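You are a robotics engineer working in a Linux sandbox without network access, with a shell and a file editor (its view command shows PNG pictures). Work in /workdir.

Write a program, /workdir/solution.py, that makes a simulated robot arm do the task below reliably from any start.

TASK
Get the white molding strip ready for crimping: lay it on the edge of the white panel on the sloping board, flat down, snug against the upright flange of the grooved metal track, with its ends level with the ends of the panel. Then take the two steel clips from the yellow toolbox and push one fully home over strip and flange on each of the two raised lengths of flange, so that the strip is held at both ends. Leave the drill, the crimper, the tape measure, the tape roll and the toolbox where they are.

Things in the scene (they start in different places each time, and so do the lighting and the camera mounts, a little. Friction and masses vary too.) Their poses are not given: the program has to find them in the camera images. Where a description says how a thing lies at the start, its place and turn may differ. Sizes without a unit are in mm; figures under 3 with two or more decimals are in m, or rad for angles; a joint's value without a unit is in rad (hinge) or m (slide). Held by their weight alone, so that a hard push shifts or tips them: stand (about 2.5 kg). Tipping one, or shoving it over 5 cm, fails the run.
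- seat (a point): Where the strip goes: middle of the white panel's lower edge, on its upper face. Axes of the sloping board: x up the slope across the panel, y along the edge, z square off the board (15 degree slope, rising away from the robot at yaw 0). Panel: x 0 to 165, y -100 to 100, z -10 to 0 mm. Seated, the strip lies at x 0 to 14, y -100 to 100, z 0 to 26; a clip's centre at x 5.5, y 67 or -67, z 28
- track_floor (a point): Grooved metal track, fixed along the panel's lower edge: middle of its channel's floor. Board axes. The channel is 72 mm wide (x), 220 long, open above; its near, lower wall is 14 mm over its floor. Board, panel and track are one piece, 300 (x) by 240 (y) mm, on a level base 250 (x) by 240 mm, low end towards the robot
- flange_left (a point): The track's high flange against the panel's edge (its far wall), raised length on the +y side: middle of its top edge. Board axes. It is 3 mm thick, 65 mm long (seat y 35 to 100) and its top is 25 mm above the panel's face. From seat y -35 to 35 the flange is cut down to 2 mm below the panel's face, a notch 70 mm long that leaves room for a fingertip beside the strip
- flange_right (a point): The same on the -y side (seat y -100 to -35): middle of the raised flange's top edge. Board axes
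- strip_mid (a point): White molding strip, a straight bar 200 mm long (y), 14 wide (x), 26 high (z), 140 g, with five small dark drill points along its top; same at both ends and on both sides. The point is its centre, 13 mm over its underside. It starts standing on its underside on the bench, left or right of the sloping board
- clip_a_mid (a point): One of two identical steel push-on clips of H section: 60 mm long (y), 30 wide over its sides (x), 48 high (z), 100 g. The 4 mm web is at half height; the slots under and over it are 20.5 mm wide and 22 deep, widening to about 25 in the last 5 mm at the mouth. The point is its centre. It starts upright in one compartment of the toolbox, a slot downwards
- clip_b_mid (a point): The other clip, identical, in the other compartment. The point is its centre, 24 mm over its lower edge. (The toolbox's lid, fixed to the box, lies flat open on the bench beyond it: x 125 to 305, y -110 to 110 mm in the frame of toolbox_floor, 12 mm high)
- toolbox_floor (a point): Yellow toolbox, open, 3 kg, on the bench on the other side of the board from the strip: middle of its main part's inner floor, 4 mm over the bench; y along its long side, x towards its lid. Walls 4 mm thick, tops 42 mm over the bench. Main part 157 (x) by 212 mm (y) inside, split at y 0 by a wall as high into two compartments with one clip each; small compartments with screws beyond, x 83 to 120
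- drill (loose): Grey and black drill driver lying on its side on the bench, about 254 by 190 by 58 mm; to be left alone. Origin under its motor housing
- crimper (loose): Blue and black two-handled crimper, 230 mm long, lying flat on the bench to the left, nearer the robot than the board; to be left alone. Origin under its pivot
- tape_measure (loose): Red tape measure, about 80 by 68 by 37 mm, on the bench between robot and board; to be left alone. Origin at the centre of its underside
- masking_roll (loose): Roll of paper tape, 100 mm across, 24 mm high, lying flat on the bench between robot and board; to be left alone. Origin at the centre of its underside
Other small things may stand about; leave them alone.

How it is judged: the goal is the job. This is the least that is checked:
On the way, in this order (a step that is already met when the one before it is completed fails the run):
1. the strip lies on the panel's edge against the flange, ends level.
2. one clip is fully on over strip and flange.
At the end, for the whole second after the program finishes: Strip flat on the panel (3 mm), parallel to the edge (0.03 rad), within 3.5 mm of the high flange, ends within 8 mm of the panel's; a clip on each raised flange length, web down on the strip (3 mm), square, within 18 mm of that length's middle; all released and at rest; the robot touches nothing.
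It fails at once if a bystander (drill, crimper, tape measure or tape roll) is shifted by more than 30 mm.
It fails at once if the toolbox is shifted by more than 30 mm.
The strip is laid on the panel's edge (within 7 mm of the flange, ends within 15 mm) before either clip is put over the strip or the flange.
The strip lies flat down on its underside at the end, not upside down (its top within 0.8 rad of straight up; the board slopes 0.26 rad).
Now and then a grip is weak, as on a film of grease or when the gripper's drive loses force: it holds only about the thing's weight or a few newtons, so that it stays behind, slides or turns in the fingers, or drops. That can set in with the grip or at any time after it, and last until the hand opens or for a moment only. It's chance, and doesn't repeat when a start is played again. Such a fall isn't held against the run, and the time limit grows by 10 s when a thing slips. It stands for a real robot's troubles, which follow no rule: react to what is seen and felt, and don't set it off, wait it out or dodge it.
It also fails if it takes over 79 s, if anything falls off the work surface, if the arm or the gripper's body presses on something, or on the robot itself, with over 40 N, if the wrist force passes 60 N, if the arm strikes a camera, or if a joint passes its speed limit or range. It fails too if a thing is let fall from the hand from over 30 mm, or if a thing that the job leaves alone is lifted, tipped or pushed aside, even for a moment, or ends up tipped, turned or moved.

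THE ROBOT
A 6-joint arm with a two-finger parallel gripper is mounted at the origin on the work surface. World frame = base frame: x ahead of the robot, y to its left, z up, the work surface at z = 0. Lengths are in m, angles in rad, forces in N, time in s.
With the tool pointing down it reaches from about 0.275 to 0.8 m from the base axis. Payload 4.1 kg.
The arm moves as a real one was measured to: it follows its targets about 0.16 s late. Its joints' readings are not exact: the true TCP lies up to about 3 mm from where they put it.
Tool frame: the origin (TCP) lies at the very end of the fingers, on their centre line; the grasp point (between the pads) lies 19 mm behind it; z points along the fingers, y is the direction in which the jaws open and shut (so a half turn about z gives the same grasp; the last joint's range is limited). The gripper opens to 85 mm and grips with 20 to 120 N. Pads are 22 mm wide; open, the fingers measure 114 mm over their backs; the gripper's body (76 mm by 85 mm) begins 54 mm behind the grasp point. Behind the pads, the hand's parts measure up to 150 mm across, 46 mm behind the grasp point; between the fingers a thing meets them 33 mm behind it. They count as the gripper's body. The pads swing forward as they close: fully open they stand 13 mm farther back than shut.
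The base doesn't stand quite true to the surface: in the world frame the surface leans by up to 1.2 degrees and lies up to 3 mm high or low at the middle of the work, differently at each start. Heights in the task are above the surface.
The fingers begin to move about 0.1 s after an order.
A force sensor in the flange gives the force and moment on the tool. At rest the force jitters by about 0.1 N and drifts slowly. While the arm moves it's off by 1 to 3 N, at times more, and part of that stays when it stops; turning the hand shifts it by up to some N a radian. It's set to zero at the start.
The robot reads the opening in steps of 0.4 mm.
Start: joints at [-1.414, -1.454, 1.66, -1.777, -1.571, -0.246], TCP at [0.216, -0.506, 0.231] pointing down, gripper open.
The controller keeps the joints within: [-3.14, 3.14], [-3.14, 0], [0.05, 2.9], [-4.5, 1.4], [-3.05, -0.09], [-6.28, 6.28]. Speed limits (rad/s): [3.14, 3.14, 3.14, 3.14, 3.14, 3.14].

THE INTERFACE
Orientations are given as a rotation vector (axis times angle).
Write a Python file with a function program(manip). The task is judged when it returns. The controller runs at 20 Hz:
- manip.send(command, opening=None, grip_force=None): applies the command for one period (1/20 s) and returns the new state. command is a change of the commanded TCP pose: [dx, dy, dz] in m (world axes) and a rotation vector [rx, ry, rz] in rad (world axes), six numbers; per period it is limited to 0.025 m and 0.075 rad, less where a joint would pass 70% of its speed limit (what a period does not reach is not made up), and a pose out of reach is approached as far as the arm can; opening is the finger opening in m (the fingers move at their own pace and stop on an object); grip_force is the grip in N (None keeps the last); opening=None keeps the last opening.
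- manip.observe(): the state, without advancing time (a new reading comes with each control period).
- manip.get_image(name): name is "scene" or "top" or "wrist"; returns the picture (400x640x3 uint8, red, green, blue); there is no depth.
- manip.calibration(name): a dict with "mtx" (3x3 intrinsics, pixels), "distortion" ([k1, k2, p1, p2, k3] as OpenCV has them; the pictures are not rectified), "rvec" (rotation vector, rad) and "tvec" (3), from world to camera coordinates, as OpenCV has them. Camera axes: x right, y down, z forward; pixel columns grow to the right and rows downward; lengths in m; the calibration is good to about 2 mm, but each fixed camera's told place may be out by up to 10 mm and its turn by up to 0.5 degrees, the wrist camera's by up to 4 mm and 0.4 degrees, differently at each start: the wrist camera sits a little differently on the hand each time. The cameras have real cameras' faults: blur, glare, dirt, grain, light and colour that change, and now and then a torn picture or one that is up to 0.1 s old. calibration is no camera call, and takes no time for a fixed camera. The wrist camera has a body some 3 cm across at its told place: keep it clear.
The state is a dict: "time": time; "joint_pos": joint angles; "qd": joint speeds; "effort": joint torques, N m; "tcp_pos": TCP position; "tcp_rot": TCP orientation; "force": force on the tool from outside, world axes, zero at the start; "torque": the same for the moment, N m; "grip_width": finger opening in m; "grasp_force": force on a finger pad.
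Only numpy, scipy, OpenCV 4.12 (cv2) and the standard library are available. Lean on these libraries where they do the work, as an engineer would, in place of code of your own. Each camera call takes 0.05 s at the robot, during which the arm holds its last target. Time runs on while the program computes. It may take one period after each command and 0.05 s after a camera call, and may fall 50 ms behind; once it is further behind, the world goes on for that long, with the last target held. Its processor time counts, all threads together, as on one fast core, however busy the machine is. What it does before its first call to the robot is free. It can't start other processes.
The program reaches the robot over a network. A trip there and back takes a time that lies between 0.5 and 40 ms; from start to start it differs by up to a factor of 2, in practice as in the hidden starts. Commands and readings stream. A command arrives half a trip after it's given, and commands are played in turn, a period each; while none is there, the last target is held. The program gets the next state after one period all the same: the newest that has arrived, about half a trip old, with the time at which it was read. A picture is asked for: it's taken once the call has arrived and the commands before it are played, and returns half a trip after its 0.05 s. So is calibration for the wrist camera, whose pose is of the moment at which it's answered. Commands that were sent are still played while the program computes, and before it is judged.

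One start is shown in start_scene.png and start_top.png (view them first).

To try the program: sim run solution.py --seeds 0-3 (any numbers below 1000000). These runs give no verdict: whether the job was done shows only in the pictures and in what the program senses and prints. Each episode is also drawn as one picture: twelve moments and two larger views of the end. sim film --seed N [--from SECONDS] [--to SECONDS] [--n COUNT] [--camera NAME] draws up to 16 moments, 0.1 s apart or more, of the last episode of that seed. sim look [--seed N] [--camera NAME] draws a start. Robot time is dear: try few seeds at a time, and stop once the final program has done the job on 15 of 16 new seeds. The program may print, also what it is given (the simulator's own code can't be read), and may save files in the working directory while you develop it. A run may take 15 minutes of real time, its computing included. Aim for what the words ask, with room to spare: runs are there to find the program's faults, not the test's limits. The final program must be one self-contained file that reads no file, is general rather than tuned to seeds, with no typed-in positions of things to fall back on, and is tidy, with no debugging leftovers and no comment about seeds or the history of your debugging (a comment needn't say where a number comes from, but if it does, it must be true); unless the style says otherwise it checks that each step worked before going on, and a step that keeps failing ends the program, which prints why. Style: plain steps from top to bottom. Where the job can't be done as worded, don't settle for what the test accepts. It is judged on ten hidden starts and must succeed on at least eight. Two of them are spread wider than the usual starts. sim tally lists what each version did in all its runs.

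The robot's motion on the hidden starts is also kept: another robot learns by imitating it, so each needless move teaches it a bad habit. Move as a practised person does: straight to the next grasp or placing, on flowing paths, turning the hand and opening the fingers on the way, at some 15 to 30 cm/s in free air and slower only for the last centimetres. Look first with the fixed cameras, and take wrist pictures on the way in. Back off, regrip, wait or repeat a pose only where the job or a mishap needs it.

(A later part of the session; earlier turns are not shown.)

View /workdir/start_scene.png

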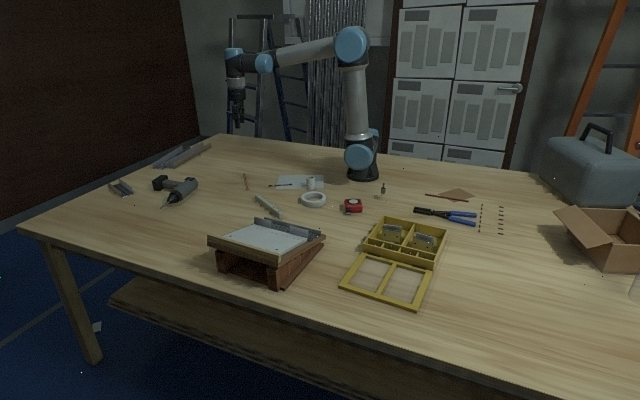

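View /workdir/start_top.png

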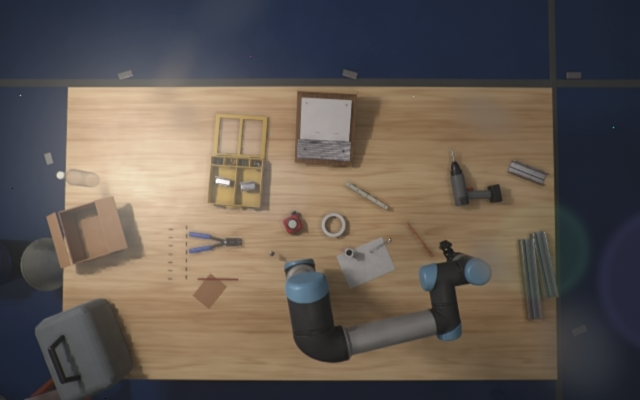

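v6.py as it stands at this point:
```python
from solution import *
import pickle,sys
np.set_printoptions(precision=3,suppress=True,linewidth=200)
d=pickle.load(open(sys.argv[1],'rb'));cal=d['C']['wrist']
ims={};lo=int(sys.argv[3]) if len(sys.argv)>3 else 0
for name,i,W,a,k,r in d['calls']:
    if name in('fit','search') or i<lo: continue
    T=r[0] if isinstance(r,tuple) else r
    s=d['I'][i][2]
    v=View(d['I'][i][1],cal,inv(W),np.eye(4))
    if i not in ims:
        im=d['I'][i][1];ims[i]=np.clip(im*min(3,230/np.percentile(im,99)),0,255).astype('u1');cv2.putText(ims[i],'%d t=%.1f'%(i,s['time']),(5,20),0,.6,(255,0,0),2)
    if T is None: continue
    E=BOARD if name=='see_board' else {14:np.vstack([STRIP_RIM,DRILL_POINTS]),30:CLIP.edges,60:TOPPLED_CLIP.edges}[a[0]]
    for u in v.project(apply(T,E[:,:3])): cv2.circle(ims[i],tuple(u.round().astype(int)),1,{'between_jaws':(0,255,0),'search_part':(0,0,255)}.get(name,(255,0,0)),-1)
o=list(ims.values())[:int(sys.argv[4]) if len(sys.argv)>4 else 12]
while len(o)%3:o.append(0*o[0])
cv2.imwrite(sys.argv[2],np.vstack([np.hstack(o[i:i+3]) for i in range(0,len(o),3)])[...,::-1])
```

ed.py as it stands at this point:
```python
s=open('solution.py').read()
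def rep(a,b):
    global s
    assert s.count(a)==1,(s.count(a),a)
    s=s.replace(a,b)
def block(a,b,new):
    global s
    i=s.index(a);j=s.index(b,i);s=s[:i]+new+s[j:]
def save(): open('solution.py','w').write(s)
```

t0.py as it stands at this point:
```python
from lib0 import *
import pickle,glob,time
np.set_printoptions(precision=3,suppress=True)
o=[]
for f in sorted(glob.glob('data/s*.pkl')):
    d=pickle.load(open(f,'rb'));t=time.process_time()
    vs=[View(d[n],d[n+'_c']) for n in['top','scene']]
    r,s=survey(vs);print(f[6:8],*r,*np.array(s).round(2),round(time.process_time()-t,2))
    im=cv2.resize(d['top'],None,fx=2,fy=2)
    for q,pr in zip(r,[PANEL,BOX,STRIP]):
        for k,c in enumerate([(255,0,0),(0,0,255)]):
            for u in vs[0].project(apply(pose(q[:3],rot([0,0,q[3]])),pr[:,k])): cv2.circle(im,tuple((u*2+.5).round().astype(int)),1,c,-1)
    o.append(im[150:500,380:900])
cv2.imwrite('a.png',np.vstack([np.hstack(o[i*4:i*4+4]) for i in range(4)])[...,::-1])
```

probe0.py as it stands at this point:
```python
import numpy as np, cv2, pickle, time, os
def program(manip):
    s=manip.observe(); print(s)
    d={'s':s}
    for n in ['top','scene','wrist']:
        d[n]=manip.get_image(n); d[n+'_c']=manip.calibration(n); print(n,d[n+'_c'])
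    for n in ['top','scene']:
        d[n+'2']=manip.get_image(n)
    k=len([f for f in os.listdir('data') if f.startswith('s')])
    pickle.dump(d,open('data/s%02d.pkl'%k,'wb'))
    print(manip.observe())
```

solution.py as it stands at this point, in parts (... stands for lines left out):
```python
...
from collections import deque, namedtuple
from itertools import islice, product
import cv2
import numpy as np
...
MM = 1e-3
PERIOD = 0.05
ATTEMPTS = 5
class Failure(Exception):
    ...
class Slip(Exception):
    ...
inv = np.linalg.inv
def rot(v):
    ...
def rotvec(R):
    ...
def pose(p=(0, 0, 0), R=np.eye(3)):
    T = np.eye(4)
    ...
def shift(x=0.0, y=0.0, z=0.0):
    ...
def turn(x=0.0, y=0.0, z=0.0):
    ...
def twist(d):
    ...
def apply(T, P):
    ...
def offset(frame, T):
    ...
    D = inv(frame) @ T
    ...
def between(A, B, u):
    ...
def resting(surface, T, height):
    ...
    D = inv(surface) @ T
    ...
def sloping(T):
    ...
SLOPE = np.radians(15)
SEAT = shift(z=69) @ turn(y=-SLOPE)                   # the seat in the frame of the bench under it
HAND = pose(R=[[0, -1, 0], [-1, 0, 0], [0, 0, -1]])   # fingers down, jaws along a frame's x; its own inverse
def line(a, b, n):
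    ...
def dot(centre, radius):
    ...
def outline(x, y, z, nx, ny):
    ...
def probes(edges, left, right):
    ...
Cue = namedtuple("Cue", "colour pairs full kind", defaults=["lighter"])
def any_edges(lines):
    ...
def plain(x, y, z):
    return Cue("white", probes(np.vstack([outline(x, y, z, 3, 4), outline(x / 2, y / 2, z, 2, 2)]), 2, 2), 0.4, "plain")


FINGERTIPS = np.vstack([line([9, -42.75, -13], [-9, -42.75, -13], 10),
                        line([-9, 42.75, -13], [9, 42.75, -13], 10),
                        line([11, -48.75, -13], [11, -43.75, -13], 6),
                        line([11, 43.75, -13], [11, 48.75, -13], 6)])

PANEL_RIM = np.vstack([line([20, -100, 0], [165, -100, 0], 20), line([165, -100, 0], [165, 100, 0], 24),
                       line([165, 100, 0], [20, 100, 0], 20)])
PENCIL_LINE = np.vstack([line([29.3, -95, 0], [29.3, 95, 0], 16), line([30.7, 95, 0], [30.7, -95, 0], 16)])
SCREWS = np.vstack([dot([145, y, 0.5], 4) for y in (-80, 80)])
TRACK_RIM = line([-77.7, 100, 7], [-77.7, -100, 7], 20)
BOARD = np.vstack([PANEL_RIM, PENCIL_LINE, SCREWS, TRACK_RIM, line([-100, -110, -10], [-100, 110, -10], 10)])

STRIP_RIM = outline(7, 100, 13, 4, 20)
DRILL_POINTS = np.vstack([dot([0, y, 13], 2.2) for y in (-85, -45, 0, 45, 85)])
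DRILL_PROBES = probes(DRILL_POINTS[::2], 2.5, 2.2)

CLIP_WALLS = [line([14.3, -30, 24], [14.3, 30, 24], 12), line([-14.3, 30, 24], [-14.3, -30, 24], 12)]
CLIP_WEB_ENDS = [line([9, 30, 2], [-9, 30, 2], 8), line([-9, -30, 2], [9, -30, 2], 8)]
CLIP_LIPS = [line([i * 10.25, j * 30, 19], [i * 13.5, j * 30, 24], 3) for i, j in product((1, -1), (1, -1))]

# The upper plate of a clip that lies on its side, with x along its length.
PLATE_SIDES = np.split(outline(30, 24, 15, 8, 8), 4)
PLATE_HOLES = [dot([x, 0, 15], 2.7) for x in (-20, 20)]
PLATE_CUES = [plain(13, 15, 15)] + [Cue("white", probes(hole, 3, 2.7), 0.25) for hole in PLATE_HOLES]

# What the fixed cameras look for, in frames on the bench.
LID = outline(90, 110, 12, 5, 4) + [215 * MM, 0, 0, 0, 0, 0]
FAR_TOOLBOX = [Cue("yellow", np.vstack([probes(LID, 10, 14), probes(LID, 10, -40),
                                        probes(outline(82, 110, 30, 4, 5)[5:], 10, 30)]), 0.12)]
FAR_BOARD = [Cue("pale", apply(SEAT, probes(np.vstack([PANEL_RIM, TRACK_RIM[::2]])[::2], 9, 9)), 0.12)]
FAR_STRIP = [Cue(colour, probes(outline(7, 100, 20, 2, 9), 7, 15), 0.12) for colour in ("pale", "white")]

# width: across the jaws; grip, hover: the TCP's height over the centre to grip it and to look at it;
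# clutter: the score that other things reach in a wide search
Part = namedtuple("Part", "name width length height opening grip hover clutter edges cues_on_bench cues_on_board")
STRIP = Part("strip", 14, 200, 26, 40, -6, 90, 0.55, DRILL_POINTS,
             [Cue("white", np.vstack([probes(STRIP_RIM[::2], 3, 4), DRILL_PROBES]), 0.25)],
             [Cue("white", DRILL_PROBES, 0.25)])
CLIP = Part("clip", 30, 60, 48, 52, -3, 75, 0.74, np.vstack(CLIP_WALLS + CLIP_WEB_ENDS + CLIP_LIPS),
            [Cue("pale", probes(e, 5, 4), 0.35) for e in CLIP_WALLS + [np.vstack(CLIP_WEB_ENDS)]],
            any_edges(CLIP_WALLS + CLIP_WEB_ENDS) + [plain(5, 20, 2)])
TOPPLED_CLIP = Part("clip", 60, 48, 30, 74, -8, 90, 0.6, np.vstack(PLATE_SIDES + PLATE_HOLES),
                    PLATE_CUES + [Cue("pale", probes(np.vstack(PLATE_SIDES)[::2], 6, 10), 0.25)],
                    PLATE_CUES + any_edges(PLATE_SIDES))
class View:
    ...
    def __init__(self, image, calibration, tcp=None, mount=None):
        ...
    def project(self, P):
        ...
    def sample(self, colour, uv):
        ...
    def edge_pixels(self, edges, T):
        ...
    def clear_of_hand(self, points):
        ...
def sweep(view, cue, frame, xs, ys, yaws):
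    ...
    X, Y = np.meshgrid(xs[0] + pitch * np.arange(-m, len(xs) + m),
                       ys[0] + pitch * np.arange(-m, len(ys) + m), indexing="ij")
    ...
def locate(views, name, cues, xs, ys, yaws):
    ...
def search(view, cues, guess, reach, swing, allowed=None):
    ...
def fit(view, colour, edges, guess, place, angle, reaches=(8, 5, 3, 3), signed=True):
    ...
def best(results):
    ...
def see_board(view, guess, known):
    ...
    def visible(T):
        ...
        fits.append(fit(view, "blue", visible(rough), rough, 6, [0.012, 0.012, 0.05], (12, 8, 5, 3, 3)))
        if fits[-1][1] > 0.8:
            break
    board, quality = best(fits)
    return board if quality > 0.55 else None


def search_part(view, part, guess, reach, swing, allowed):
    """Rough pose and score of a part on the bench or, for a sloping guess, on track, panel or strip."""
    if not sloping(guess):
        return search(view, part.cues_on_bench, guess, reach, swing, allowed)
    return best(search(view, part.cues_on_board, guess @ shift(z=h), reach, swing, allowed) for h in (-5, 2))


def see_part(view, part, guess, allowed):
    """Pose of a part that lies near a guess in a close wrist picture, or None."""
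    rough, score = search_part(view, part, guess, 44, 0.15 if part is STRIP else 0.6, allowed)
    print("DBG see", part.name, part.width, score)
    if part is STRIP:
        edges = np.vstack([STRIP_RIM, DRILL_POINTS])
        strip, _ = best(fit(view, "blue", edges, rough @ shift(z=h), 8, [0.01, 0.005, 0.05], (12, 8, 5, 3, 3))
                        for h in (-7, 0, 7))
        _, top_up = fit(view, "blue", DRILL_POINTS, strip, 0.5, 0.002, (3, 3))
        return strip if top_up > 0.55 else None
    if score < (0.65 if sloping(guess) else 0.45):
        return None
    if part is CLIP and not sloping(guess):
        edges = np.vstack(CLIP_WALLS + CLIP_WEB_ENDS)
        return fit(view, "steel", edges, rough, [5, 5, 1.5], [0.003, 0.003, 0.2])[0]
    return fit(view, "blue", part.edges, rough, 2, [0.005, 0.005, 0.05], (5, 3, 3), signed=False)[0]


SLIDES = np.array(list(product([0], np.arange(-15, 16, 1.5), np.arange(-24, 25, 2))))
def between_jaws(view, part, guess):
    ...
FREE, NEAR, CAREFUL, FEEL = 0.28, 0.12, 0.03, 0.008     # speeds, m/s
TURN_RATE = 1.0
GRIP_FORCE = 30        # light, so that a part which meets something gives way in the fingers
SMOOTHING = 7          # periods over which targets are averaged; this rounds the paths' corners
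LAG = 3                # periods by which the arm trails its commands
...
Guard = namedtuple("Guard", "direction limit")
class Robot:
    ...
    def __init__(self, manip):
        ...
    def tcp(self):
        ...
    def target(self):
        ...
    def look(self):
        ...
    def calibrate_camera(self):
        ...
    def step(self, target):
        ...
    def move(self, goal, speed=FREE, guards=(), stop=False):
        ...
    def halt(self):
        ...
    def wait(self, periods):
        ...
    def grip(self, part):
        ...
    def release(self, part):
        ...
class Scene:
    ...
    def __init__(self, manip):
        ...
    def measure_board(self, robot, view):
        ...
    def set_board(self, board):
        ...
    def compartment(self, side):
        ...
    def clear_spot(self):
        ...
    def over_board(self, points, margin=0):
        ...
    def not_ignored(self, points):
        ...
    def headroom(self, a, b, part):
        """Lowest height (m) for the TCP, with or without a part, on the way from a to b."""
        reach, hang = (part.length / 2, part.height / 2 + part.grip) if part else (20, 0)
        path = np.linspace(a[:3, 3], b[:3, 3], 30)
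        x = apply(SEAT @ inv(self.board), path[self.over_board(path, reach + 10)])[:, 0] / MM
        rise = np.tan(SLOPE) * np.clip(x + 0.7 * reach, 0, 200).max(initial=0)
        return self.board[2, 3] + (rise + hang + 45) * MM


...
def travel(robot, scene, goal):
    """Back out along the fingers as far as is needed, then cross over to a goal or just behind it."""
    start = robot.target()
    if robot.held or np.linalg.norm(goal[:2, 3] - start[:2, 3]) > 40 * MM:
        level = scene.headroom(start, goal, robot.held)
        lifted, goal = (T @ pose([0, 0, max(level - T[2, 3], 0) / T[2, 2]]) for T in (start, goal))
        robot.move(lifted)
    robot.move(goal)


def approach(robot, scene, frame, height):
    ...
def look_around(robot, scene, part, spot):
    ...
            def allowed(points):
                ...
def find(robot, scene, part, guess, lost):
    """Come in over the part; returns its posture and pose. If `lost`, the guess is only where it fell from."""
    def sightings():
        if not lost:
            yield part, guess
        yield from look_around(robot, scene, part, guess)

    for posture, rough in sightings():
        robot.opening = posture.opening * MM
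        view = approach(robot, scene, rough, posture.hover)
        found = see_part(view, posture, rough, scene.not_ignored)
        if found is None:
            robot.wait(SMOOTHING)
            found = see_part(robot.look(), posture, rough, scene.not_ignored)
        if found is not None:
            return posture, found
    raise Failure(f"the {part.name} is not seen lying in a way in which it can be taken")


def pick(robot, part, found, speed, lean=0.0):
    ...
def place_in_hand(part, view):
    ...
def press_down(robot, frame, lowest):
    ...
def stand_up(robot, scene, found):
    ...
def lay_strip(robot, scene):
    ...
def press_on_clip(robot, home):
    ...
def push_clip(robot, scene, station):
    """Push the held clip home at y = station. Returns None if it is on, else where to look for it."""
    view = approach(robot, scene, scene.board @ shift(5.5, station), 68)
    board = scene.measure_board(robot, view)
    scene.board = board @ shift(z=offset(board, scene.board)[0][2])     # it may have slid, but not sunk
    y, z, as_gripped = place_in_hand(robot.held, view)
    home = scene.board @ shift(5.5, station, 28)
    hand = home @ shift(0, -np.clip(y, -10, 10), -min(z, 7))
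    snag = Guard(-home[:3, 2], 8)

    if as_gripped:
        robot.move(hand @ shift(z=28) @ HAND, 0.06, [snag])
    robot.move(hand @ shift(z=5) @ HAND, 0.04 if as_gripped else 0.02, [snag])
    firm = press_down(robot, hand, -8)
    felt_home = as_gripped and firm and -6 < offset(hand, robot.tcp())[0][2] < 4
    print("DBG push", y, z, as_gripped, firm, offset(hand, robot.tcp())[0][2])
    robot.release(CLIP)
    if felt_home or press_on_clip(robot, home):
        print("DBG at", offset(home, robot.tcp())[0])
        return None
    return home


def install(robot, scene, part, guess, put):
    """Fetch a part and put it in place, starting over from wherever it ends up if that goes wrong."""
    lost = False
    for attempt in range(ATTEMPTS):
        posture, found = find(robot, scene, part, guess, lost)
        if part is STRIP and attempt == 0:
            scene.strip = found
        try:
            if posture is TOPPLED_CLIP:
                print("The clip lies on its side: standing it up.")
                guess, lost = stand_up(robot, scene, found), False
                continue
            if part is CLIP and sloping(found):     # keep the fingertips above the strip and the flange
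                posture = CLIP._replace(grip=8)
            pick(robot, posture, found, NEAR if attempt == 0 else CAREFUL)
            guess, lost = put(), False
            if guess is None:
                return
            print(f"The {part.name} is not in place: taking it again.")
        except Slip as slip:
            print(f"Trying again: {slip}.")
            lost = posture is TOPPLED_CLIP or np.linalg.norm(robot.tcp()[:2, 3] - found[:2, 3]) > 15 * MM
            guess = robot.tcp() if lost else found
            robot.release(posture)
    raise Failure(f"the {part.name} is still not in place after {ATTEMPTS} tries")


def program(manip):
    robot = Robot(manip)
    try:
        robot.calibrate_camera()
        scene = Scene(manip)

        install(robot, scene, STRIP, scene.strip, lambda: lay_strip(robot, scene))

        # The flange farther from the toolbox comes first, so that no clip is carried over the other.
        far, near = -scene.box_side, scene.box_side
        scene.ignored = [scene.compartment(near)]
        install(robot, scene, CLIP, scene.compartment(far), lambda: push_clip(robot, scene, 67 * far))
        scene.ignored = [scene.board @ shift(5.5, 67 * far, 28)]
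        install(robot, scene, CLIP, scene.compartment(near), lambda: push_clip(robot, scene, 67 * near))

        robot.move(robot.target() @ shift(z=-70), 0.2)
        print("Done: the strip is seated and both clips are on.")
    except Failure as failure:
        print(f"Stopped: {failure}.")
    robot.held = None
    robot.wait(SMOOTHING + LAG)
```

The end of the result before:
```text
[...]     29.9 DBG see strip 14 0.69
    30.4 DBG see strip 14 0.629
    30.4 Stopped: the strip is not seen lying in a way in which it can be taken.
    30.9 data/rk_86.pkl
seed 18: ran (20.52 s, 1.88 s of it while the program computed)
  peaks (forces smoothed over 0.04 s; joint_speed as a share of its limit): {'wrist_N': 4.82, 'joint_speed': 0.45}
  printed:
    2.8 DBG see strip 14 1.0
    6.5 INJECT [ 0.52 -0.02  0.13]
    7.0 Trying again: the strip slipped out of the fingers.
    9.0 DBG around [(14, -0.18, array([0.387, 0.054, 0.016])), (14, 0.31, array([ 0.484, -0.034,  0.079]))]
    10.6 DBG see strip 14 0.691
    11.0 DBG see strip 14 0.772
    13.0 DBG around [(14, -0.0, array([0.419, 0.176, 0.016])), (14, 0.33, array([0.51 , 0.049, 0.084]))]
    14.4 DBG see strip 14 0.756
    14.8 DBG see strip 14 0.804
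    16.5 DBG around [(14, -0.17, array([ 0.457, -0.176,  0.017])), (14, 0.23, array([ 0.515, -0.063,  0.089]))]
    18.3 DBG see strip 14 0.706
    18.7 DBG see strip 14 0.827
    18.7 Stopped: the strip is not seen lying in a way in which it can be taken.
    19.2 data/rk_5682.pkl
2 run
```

```bash
cd /workdir; python3 v6.py data/ri_5210.pkl 1.png 4 3; python3 v6.py data/rj_9030.pkl 2.png 4 3; python3 v6.py data/rj_8368.pkl 3.png 4 3;python3 v6.py data/rk_86.pkl 4.png 4 3;python3 v6.py data/rk_5682.pkl 5.png 4 3; python3 -c "
import cv2,numpy as np;cv2.imwrite('b.png',np.vstack([cv2.imread('%d.png'%i) for i in range(1,6)]))"
```

View /workdir/b.png

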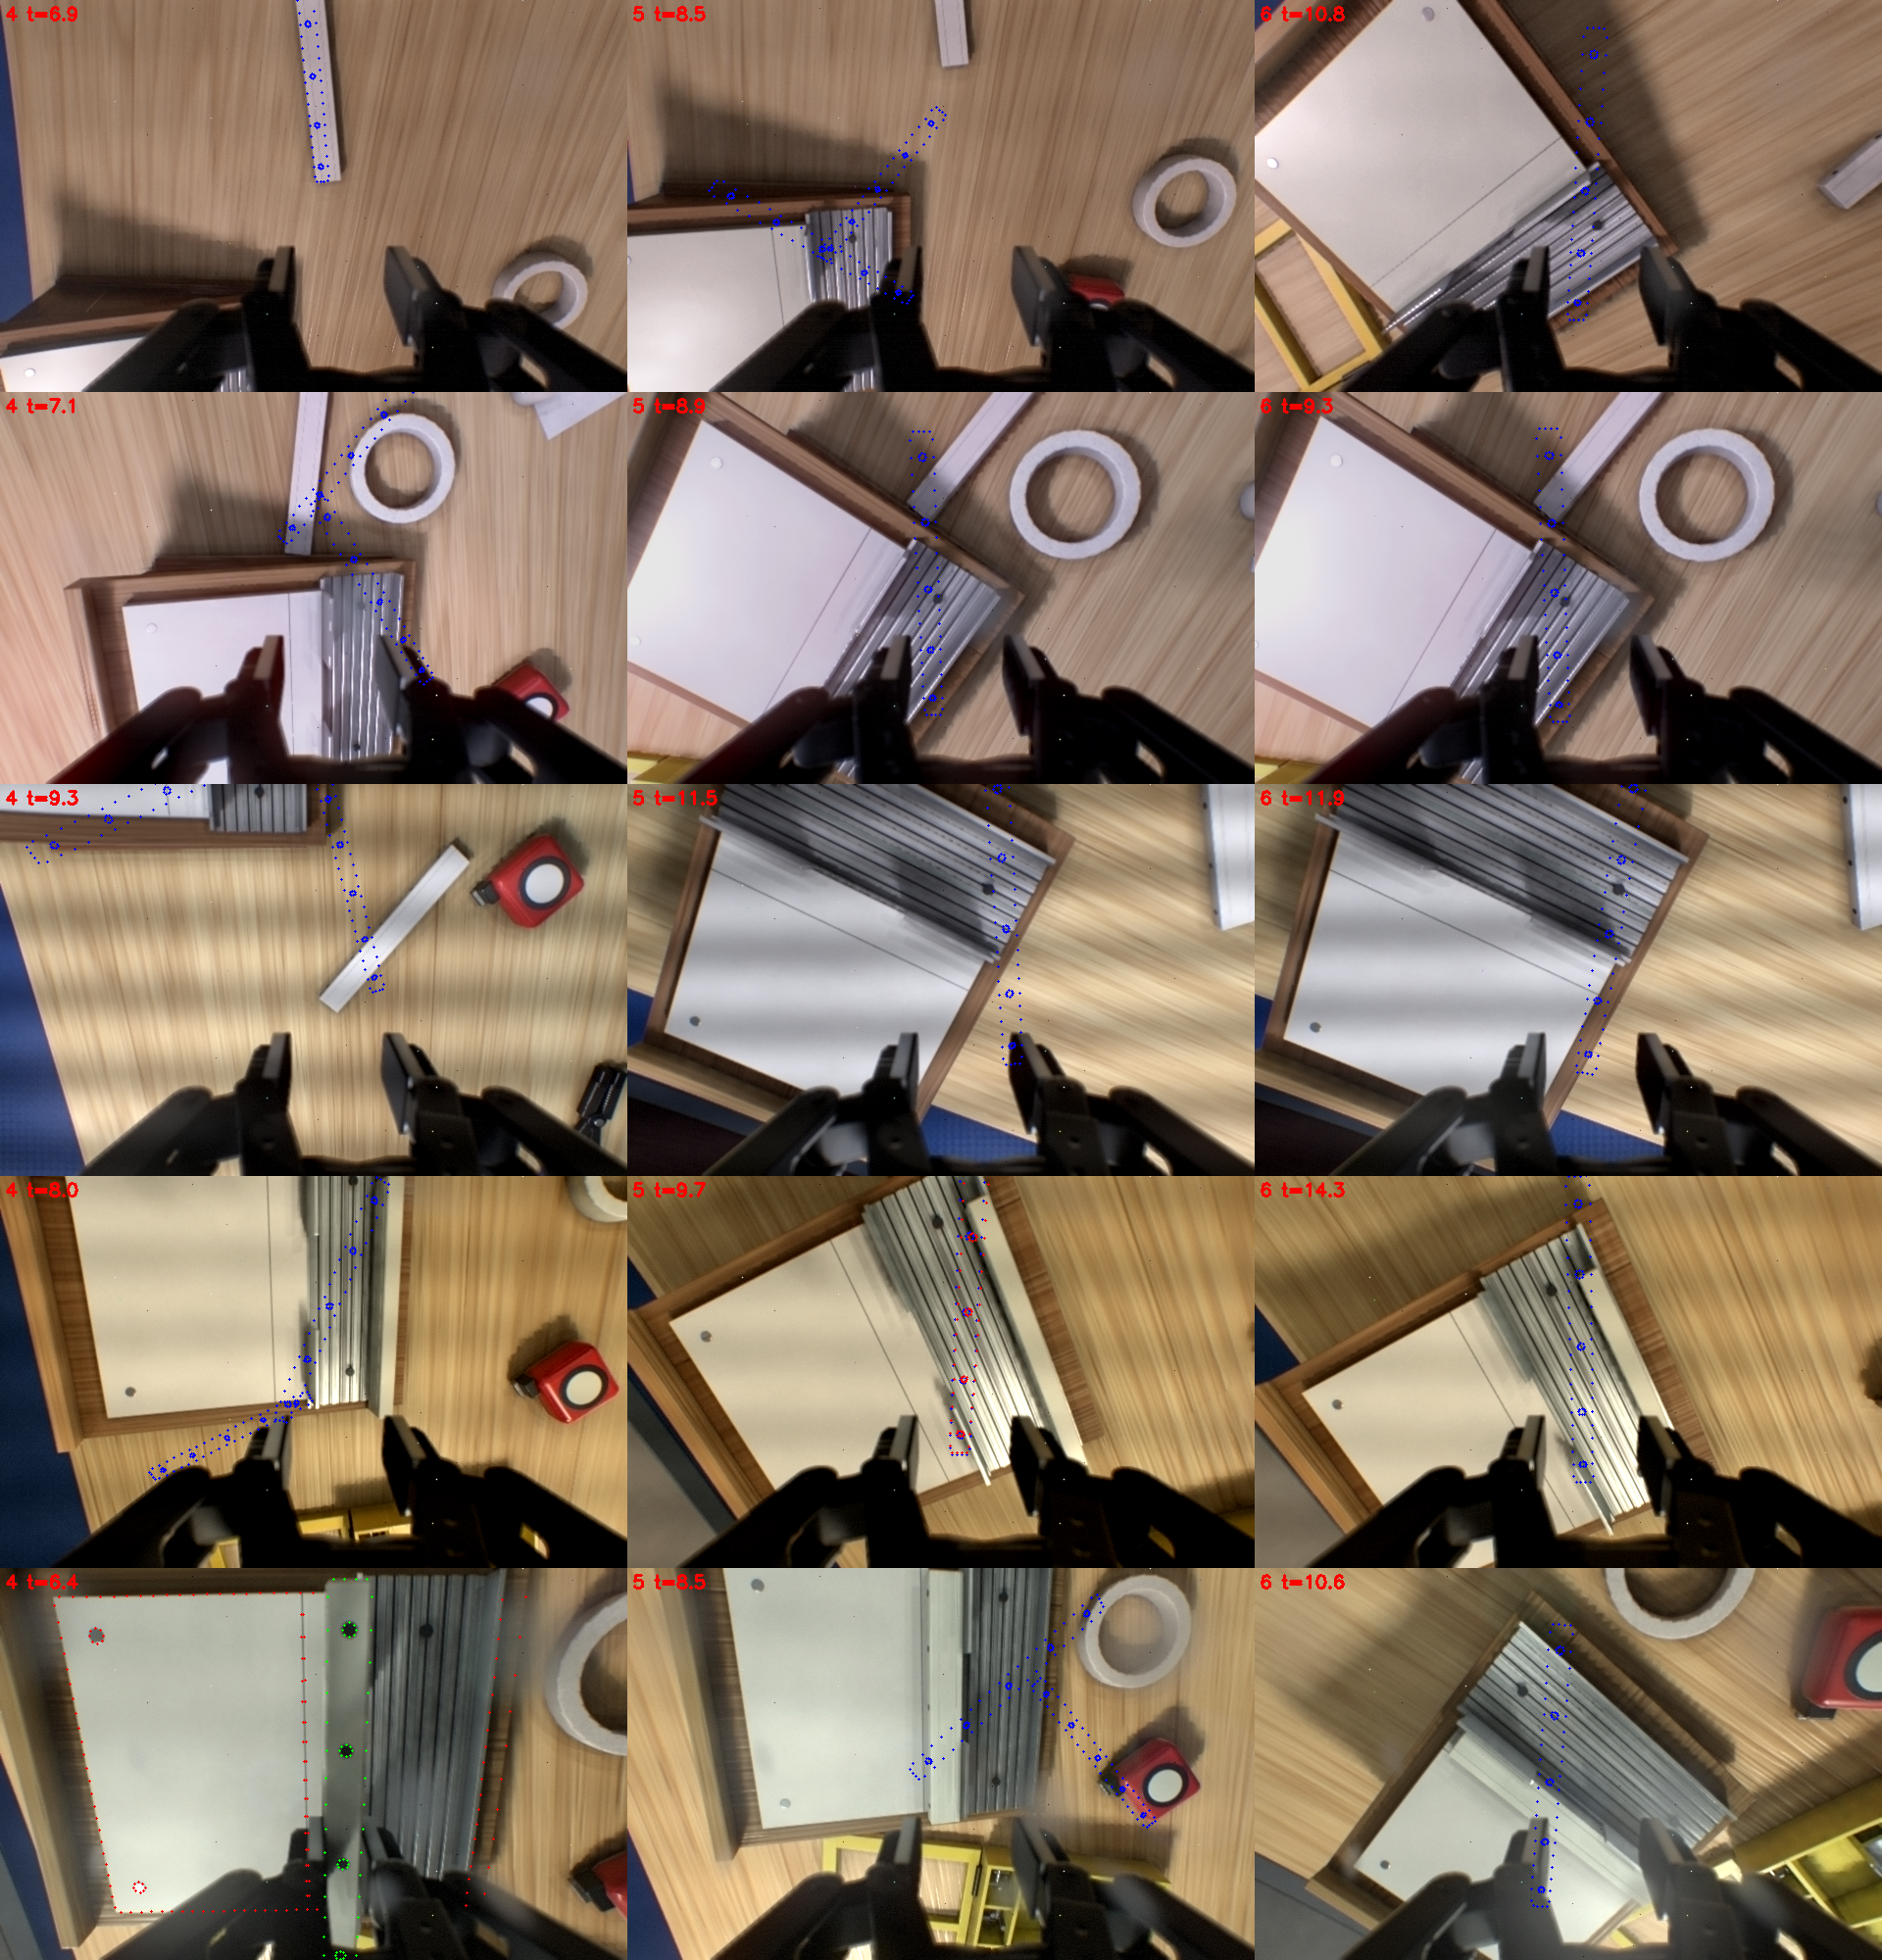

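```bash
cd /workdir; python3 - <<'E'
from ed import *
rep('''             [Cue("white", DRILL_PROBES, 0.25)])''','''             [Cue("white", DRILL_PROBES, 0.25), plain(3.5, 70, 13)])''')
block('''    if part is STRIP:
        edges = np''','''    if part is CLIP and not''','''    if score < (0.65 if sloping(guess) else 0.45):
        return None
    if part is STRIP:
        edges = np.vstack([STRIP_RIM, DRILL_POINTS])
        strip, _ = best(fit(view, "blue", edges, rough @ shift(z=h), 8, [0.01, 0.005, 0.05], (12, 8, 5, 3, 3))
                        for h in (-7, 0, 7))
        _, top_up = fit(view, "blue", DRILL_POINTS, strip, 0.5, 0.002, (3, 3))
        return strip if top_up > 0.55 else None
''')
save()
E
cat > t12.py <<'E'
from solution import *
import pickle,glob,time
np.set_printoptions(precision=3,suppress=True,linewidth=200)
for f in sorted(glob.glob('data/r[ijk]*'))+['data/rb_5187.pkl','data/rc_7284.pkl','data/rb_1093.pkl']:
    d=pickle.load(open(f,'rb'));cal=d['C']['wrist'];out=[]
    for name,i,W,a,k,r in d['calls']:
        if name=='search_part' and i<11: g,re,sw=a[1:4]
        elif name=='see_strip' and sloping(a[0]): g,re,sw=a[0],44,.15
        else: continue
        if not sloping(g): continue
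        v=View(d['I'][i][1],cal,inv(W),np.eye(4))
        out.append((re,round(float(search_part(v,STRIP,g,re,sw,v.clear_of_hand)[1]),2)))
    print(f,out)
E
python3 t12.py; mkdir -p old; mv data/s*.pkl old/; sed -i "s/k=len(.*/k=int(abs(d['top_c']['tvec'][0])*1e8)%100000/; s/^    print(manip.observe())//; s/; print(s)//; s/; print(n,d\[n+'_c'\])//" probe0.py; sim run probe0.py --seeds 100-135 | tail -1
cat > t13.py <<'E'
from solution import *
import pickle,glob,time
np.set_printoptions(precision=2,suppress=True,linewidth=200)
o=[];A=[]
for f in sorted(glob.glob('data/s*.pkl')):
    d=pickle.load(open(f,'rb'))
    class M:
        get_image=staticmethod(lambda n:d[n]);calibration=staticmethod(lambda n:d[n+'_c']);observe=staticmethod(lambda:d['s'])
    sc=Scene(M);r=Robot(M);v=r.look();q=fit(v,"red",FINGERTIPS,v.tcp,4,1e-5,(16,10,5,3,3));im=d['top'].copy()
    for T,E in((sc.board,PANEL_RIM),(sc.box,LID),(sc.strip,STRIP_RIM[::3])):
        for u in sc.top.project(apply(T,E[:,:3])): cv2.circle(im,tuple(u.round().astype(int)),0,(255,0,0),-1)
    o.append(im[60:270,160:490]);A.append(np.r_[np.concatenate([np.r_[T[:2,3],np.arctan2(-T[0,1],T[1,1])] for T in(sc.board,sc.box,sc.strip)]),offset(v.tcp,q[0])[0],q[1]])
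A=np.array(A);print(A.min(0),A.max(0),sep='\n')
while len(o)%6:o.append(0*o[0])
cv2.imwrite('a.png',np.vstack([np.hstack(o[i:i+6]) for i in range(0,len(o),6)])[...,::-1])
d=pickle.load(open('data/rh_6157.pkl','rb'));t=np.array([l[0]['time'] for l in d['L']]);p=np.array([l[0]['tcp_pos'] for l in d['L']]);v=np.linalg.norm(np.diff(p,axis=0),axis=1)/np.maximum(np.diff(t),.01)
im=np.full((400,2000,3),255,'u1')
cv2.polylines(im,[np.c_[t[1:]*100,390-v*1000].astype('i4')],False,(0,0,0));cv2.polylines(im,[np.c_[t*100,390-p[:,2]*1500].astype('i4')],False,(255,0,0));cv2.imwrite('b.png',im)
E
python3 t13.py
```

View /workdir/a.png

View /workdir/b.png

```text
data/ri_5210.pkl [(150, 0.63), (150, 0.69), (44, 0.65), (44, 0.66), (44, 0.64), (44, 0.67), (150, 0.76)]
data/rj_8368.pkl [(150, 0.64), (44, 0.63), (44, 0.61), (150, 0.6), (150, 0.7), (44, 0.51), (44, 0.48)]
data/rj_9030.pkl [(150, 0.73), (44, 0.55), (44, 0.56), (150, 0.67), (44, 0.63), (44, 0.69), (44, 0.6)]
data/rk_5682.pkl [(150, 0.7), (44, 0.62), (44, 0.62), (150, 0.76), (44, 0.6), (44, 0.57)]
data/rk_86.pkl [(150, 0.68), (44, 0.58), (44, 0.57), (44, 0.56), (44, 0.58), (44, 0.56), (150, 0.7)]
data/rb_5187.pkl [(44, 1.0), (44, 1.0), (44, 1.0)]
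data/rc_7284.pkl [(44, 0.99)]
data/rb_1093.pkl [(44, 1.0)]
36 run
[ 0.46 -0.12 -0.15  0.38 -0.46 -0.42  0.38 -0.47 -0.84 -4.82 -3.74 -2.95  0.84]
[0.7  0.11 0.15 0.56 0.47 0.36 0.6  0.43 0.84 2.5  2.7  3.95 1.  ]
```

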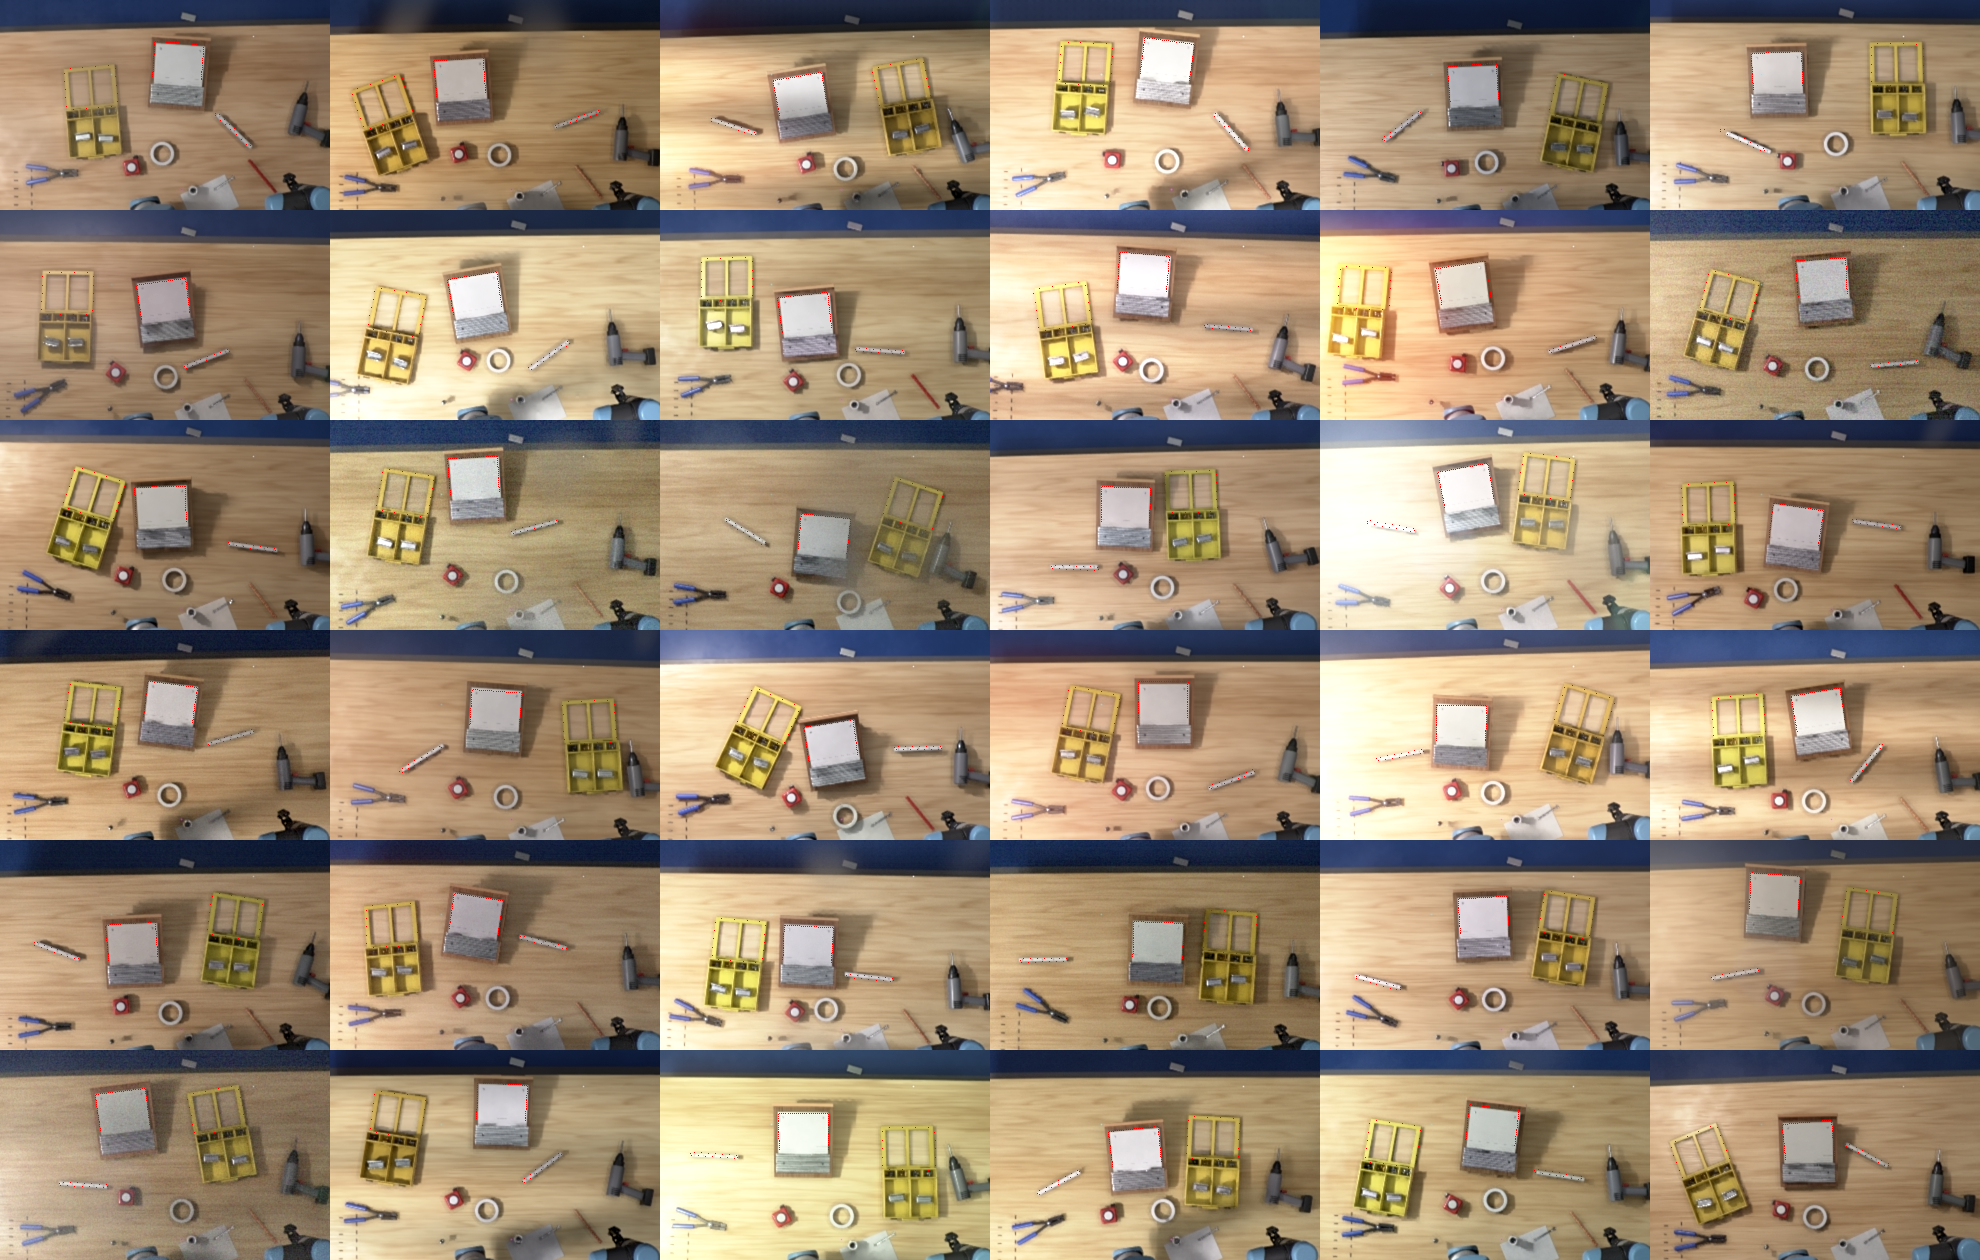

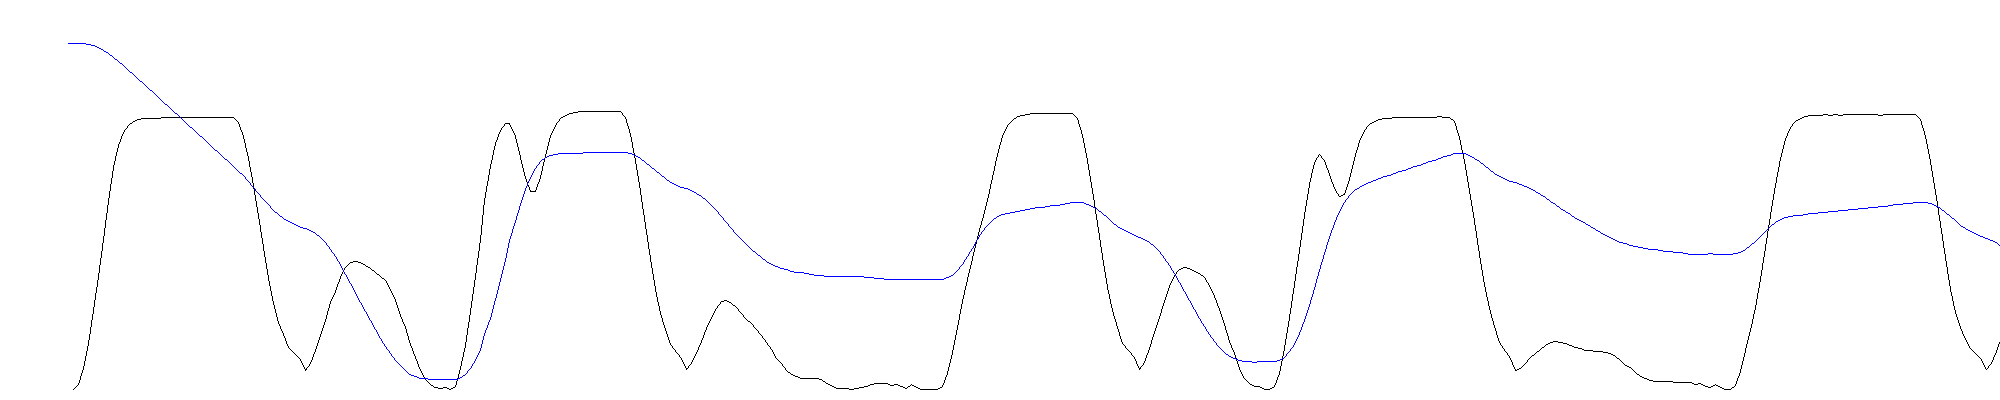

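```bash
cd /workdir; python3 - <<'E'
from ed import *
rep("-6, 90, 0.55, DRILL","-6, 90, 0.78, DRILL")
rep('''            if guess is None:
                return
''','''            if guess is None:
                robot.move(robot.target() @ shift(z=-50), 0.2)
                return
''')
rep('''        robot.move(robot.target() @ shift(z=-70), 0.2)
''','')
rep("(rise + hang + 45)","(rise + hang + 52)")
rep("is not seen lying in a way in which it can be taken","is not seen, or has fallen over in a way that cannot be put right")
rep('''        robot.move(lifted)
''','''        if lifted[2, 3] > start[2, 3]:
            robot.move(lifted)
''')
save()
E
cp solution.py keep.py
# dev-only variant: first clip push is aimed 7 mm off; second is treated as not felt home
python3 - <<'E'
s=open('keep.py').read()
s=s.replace("    snag = Guard(","    _N.append(1)\n    if len(_N)==1: hand=hand@shift(7*(-1 if station>0 else 1))\n    if len(_N)==3: as_gripped=False\n    snag = Guard(")+"\n_N=[]\n"
open('dev.py','w').write(s+open('wrap.txt').read()+"\n_TAG='l';_F=None\n")
E
sim run dev.py --seeds 19-21
```

```text
seed 19: ran (42.07 s, 0.48 s of it while the program computed)
  peaks (forces smoothed over 0.04 s; joint_speed as a share of its limit): {'wrist_N': 30.16, 'joint_speed': 0.26}
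  printed:
    3.0 DBG see strip 14 0.972
    9.4 DBG strip -0.082 -0.573 0.934 0.001 0.75 True True [-0.13 -0.02  0.44]
    11.5 DBG see clip 30 0.964
    17.1 DBG push 0.129 5.106 True True 14.641
    21.0 The clip is not in place: taking it again.
    21.9 DBG see clip 30 0.886
    26.8 DBG push 1.118 -10.604 True True -1.356
    27.0 DBG at [-0.2  -1.03  9.3 ]
    29.7 DBG see clip 30 0.927
    36.6 DBG push -0.099 5.53 False True -0.687
    40.0 DBG at [ 0.37  0.07 23.32]
    40.2 Done: the strip is seated and both clips are on.
    40.8 data/rl_2491.pkl
seed 20: ran (33.28 s, 0.38 s of it while the program computed)
  peaks (forces smoothed over 0.04 s; joint_speed as a share of its limit): {'wrist_N': 39.68, 'joint_speed': 0.33}
  printed:
    2.2 DBG see strip 14 0.915
    8.5 DBG strip -0.056 -0.436 0.716 0.0 0.75 True True [-0.02 -0.01 -0.37]
    10.4 DBG see clip 30 1.0
    15.5 DBG push -3.091 6.866 True True 22.549
    18.7 DBG at [ 0.24 -0.11 22.69]
    21.2 DBG see clip 30 1.0
    27.7 DBG push -0.477 4.32 True False -7.655
    31.2 DBG at [ 0.33 -0.07 22.16]
    31.5 Done: the strip is seated and both clips are on.
    32.0 data/rl_3283.pkl
seed 21: ran (40.11 s, 0.38 s of it while the program computed)
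  peaks (forces smoothed over 0.04 s; joint_speed as a share of its limit): {'wrist_N': 25.88, 'joint_speed': 0.33}
  printed:
    2.8 DBG see strip 14 0.953
    8.9 DBG strip -0.039 -0.844 1.649 0.001 0.625 True True [ 0.11 -0.03  0.84]
    10.9 DBG see clip 30 0.994
    15.5 DBG push 0.111 2.245 True True 15.086
    19.4 The clip is not in place: taking it again.
    20.3 DBG see clip 30 0.944
    25.0 DBG push 0.305 -9.914 True True -0.739
    25.3 DBG at [ 0.1  -0.34  9.19]
    27.8 DBG see clip 30 0.983
    34.6 DBG push -0.063 4.659 False True -0.915
    38.0 DBG at [ 0.35  0.   21.79]
    38.3 Done: the strip is seated and both clips are on.
    38.8 data/rl_7014.pkl
seed 19 drawn, picture: /workdir/pics/film_90_19.png
seed 20 drawn, picture: /workdir/pics/film_90_20.png
seed 21 drawn, picture: /workdir/pics/film_90_21.png
3 run
```

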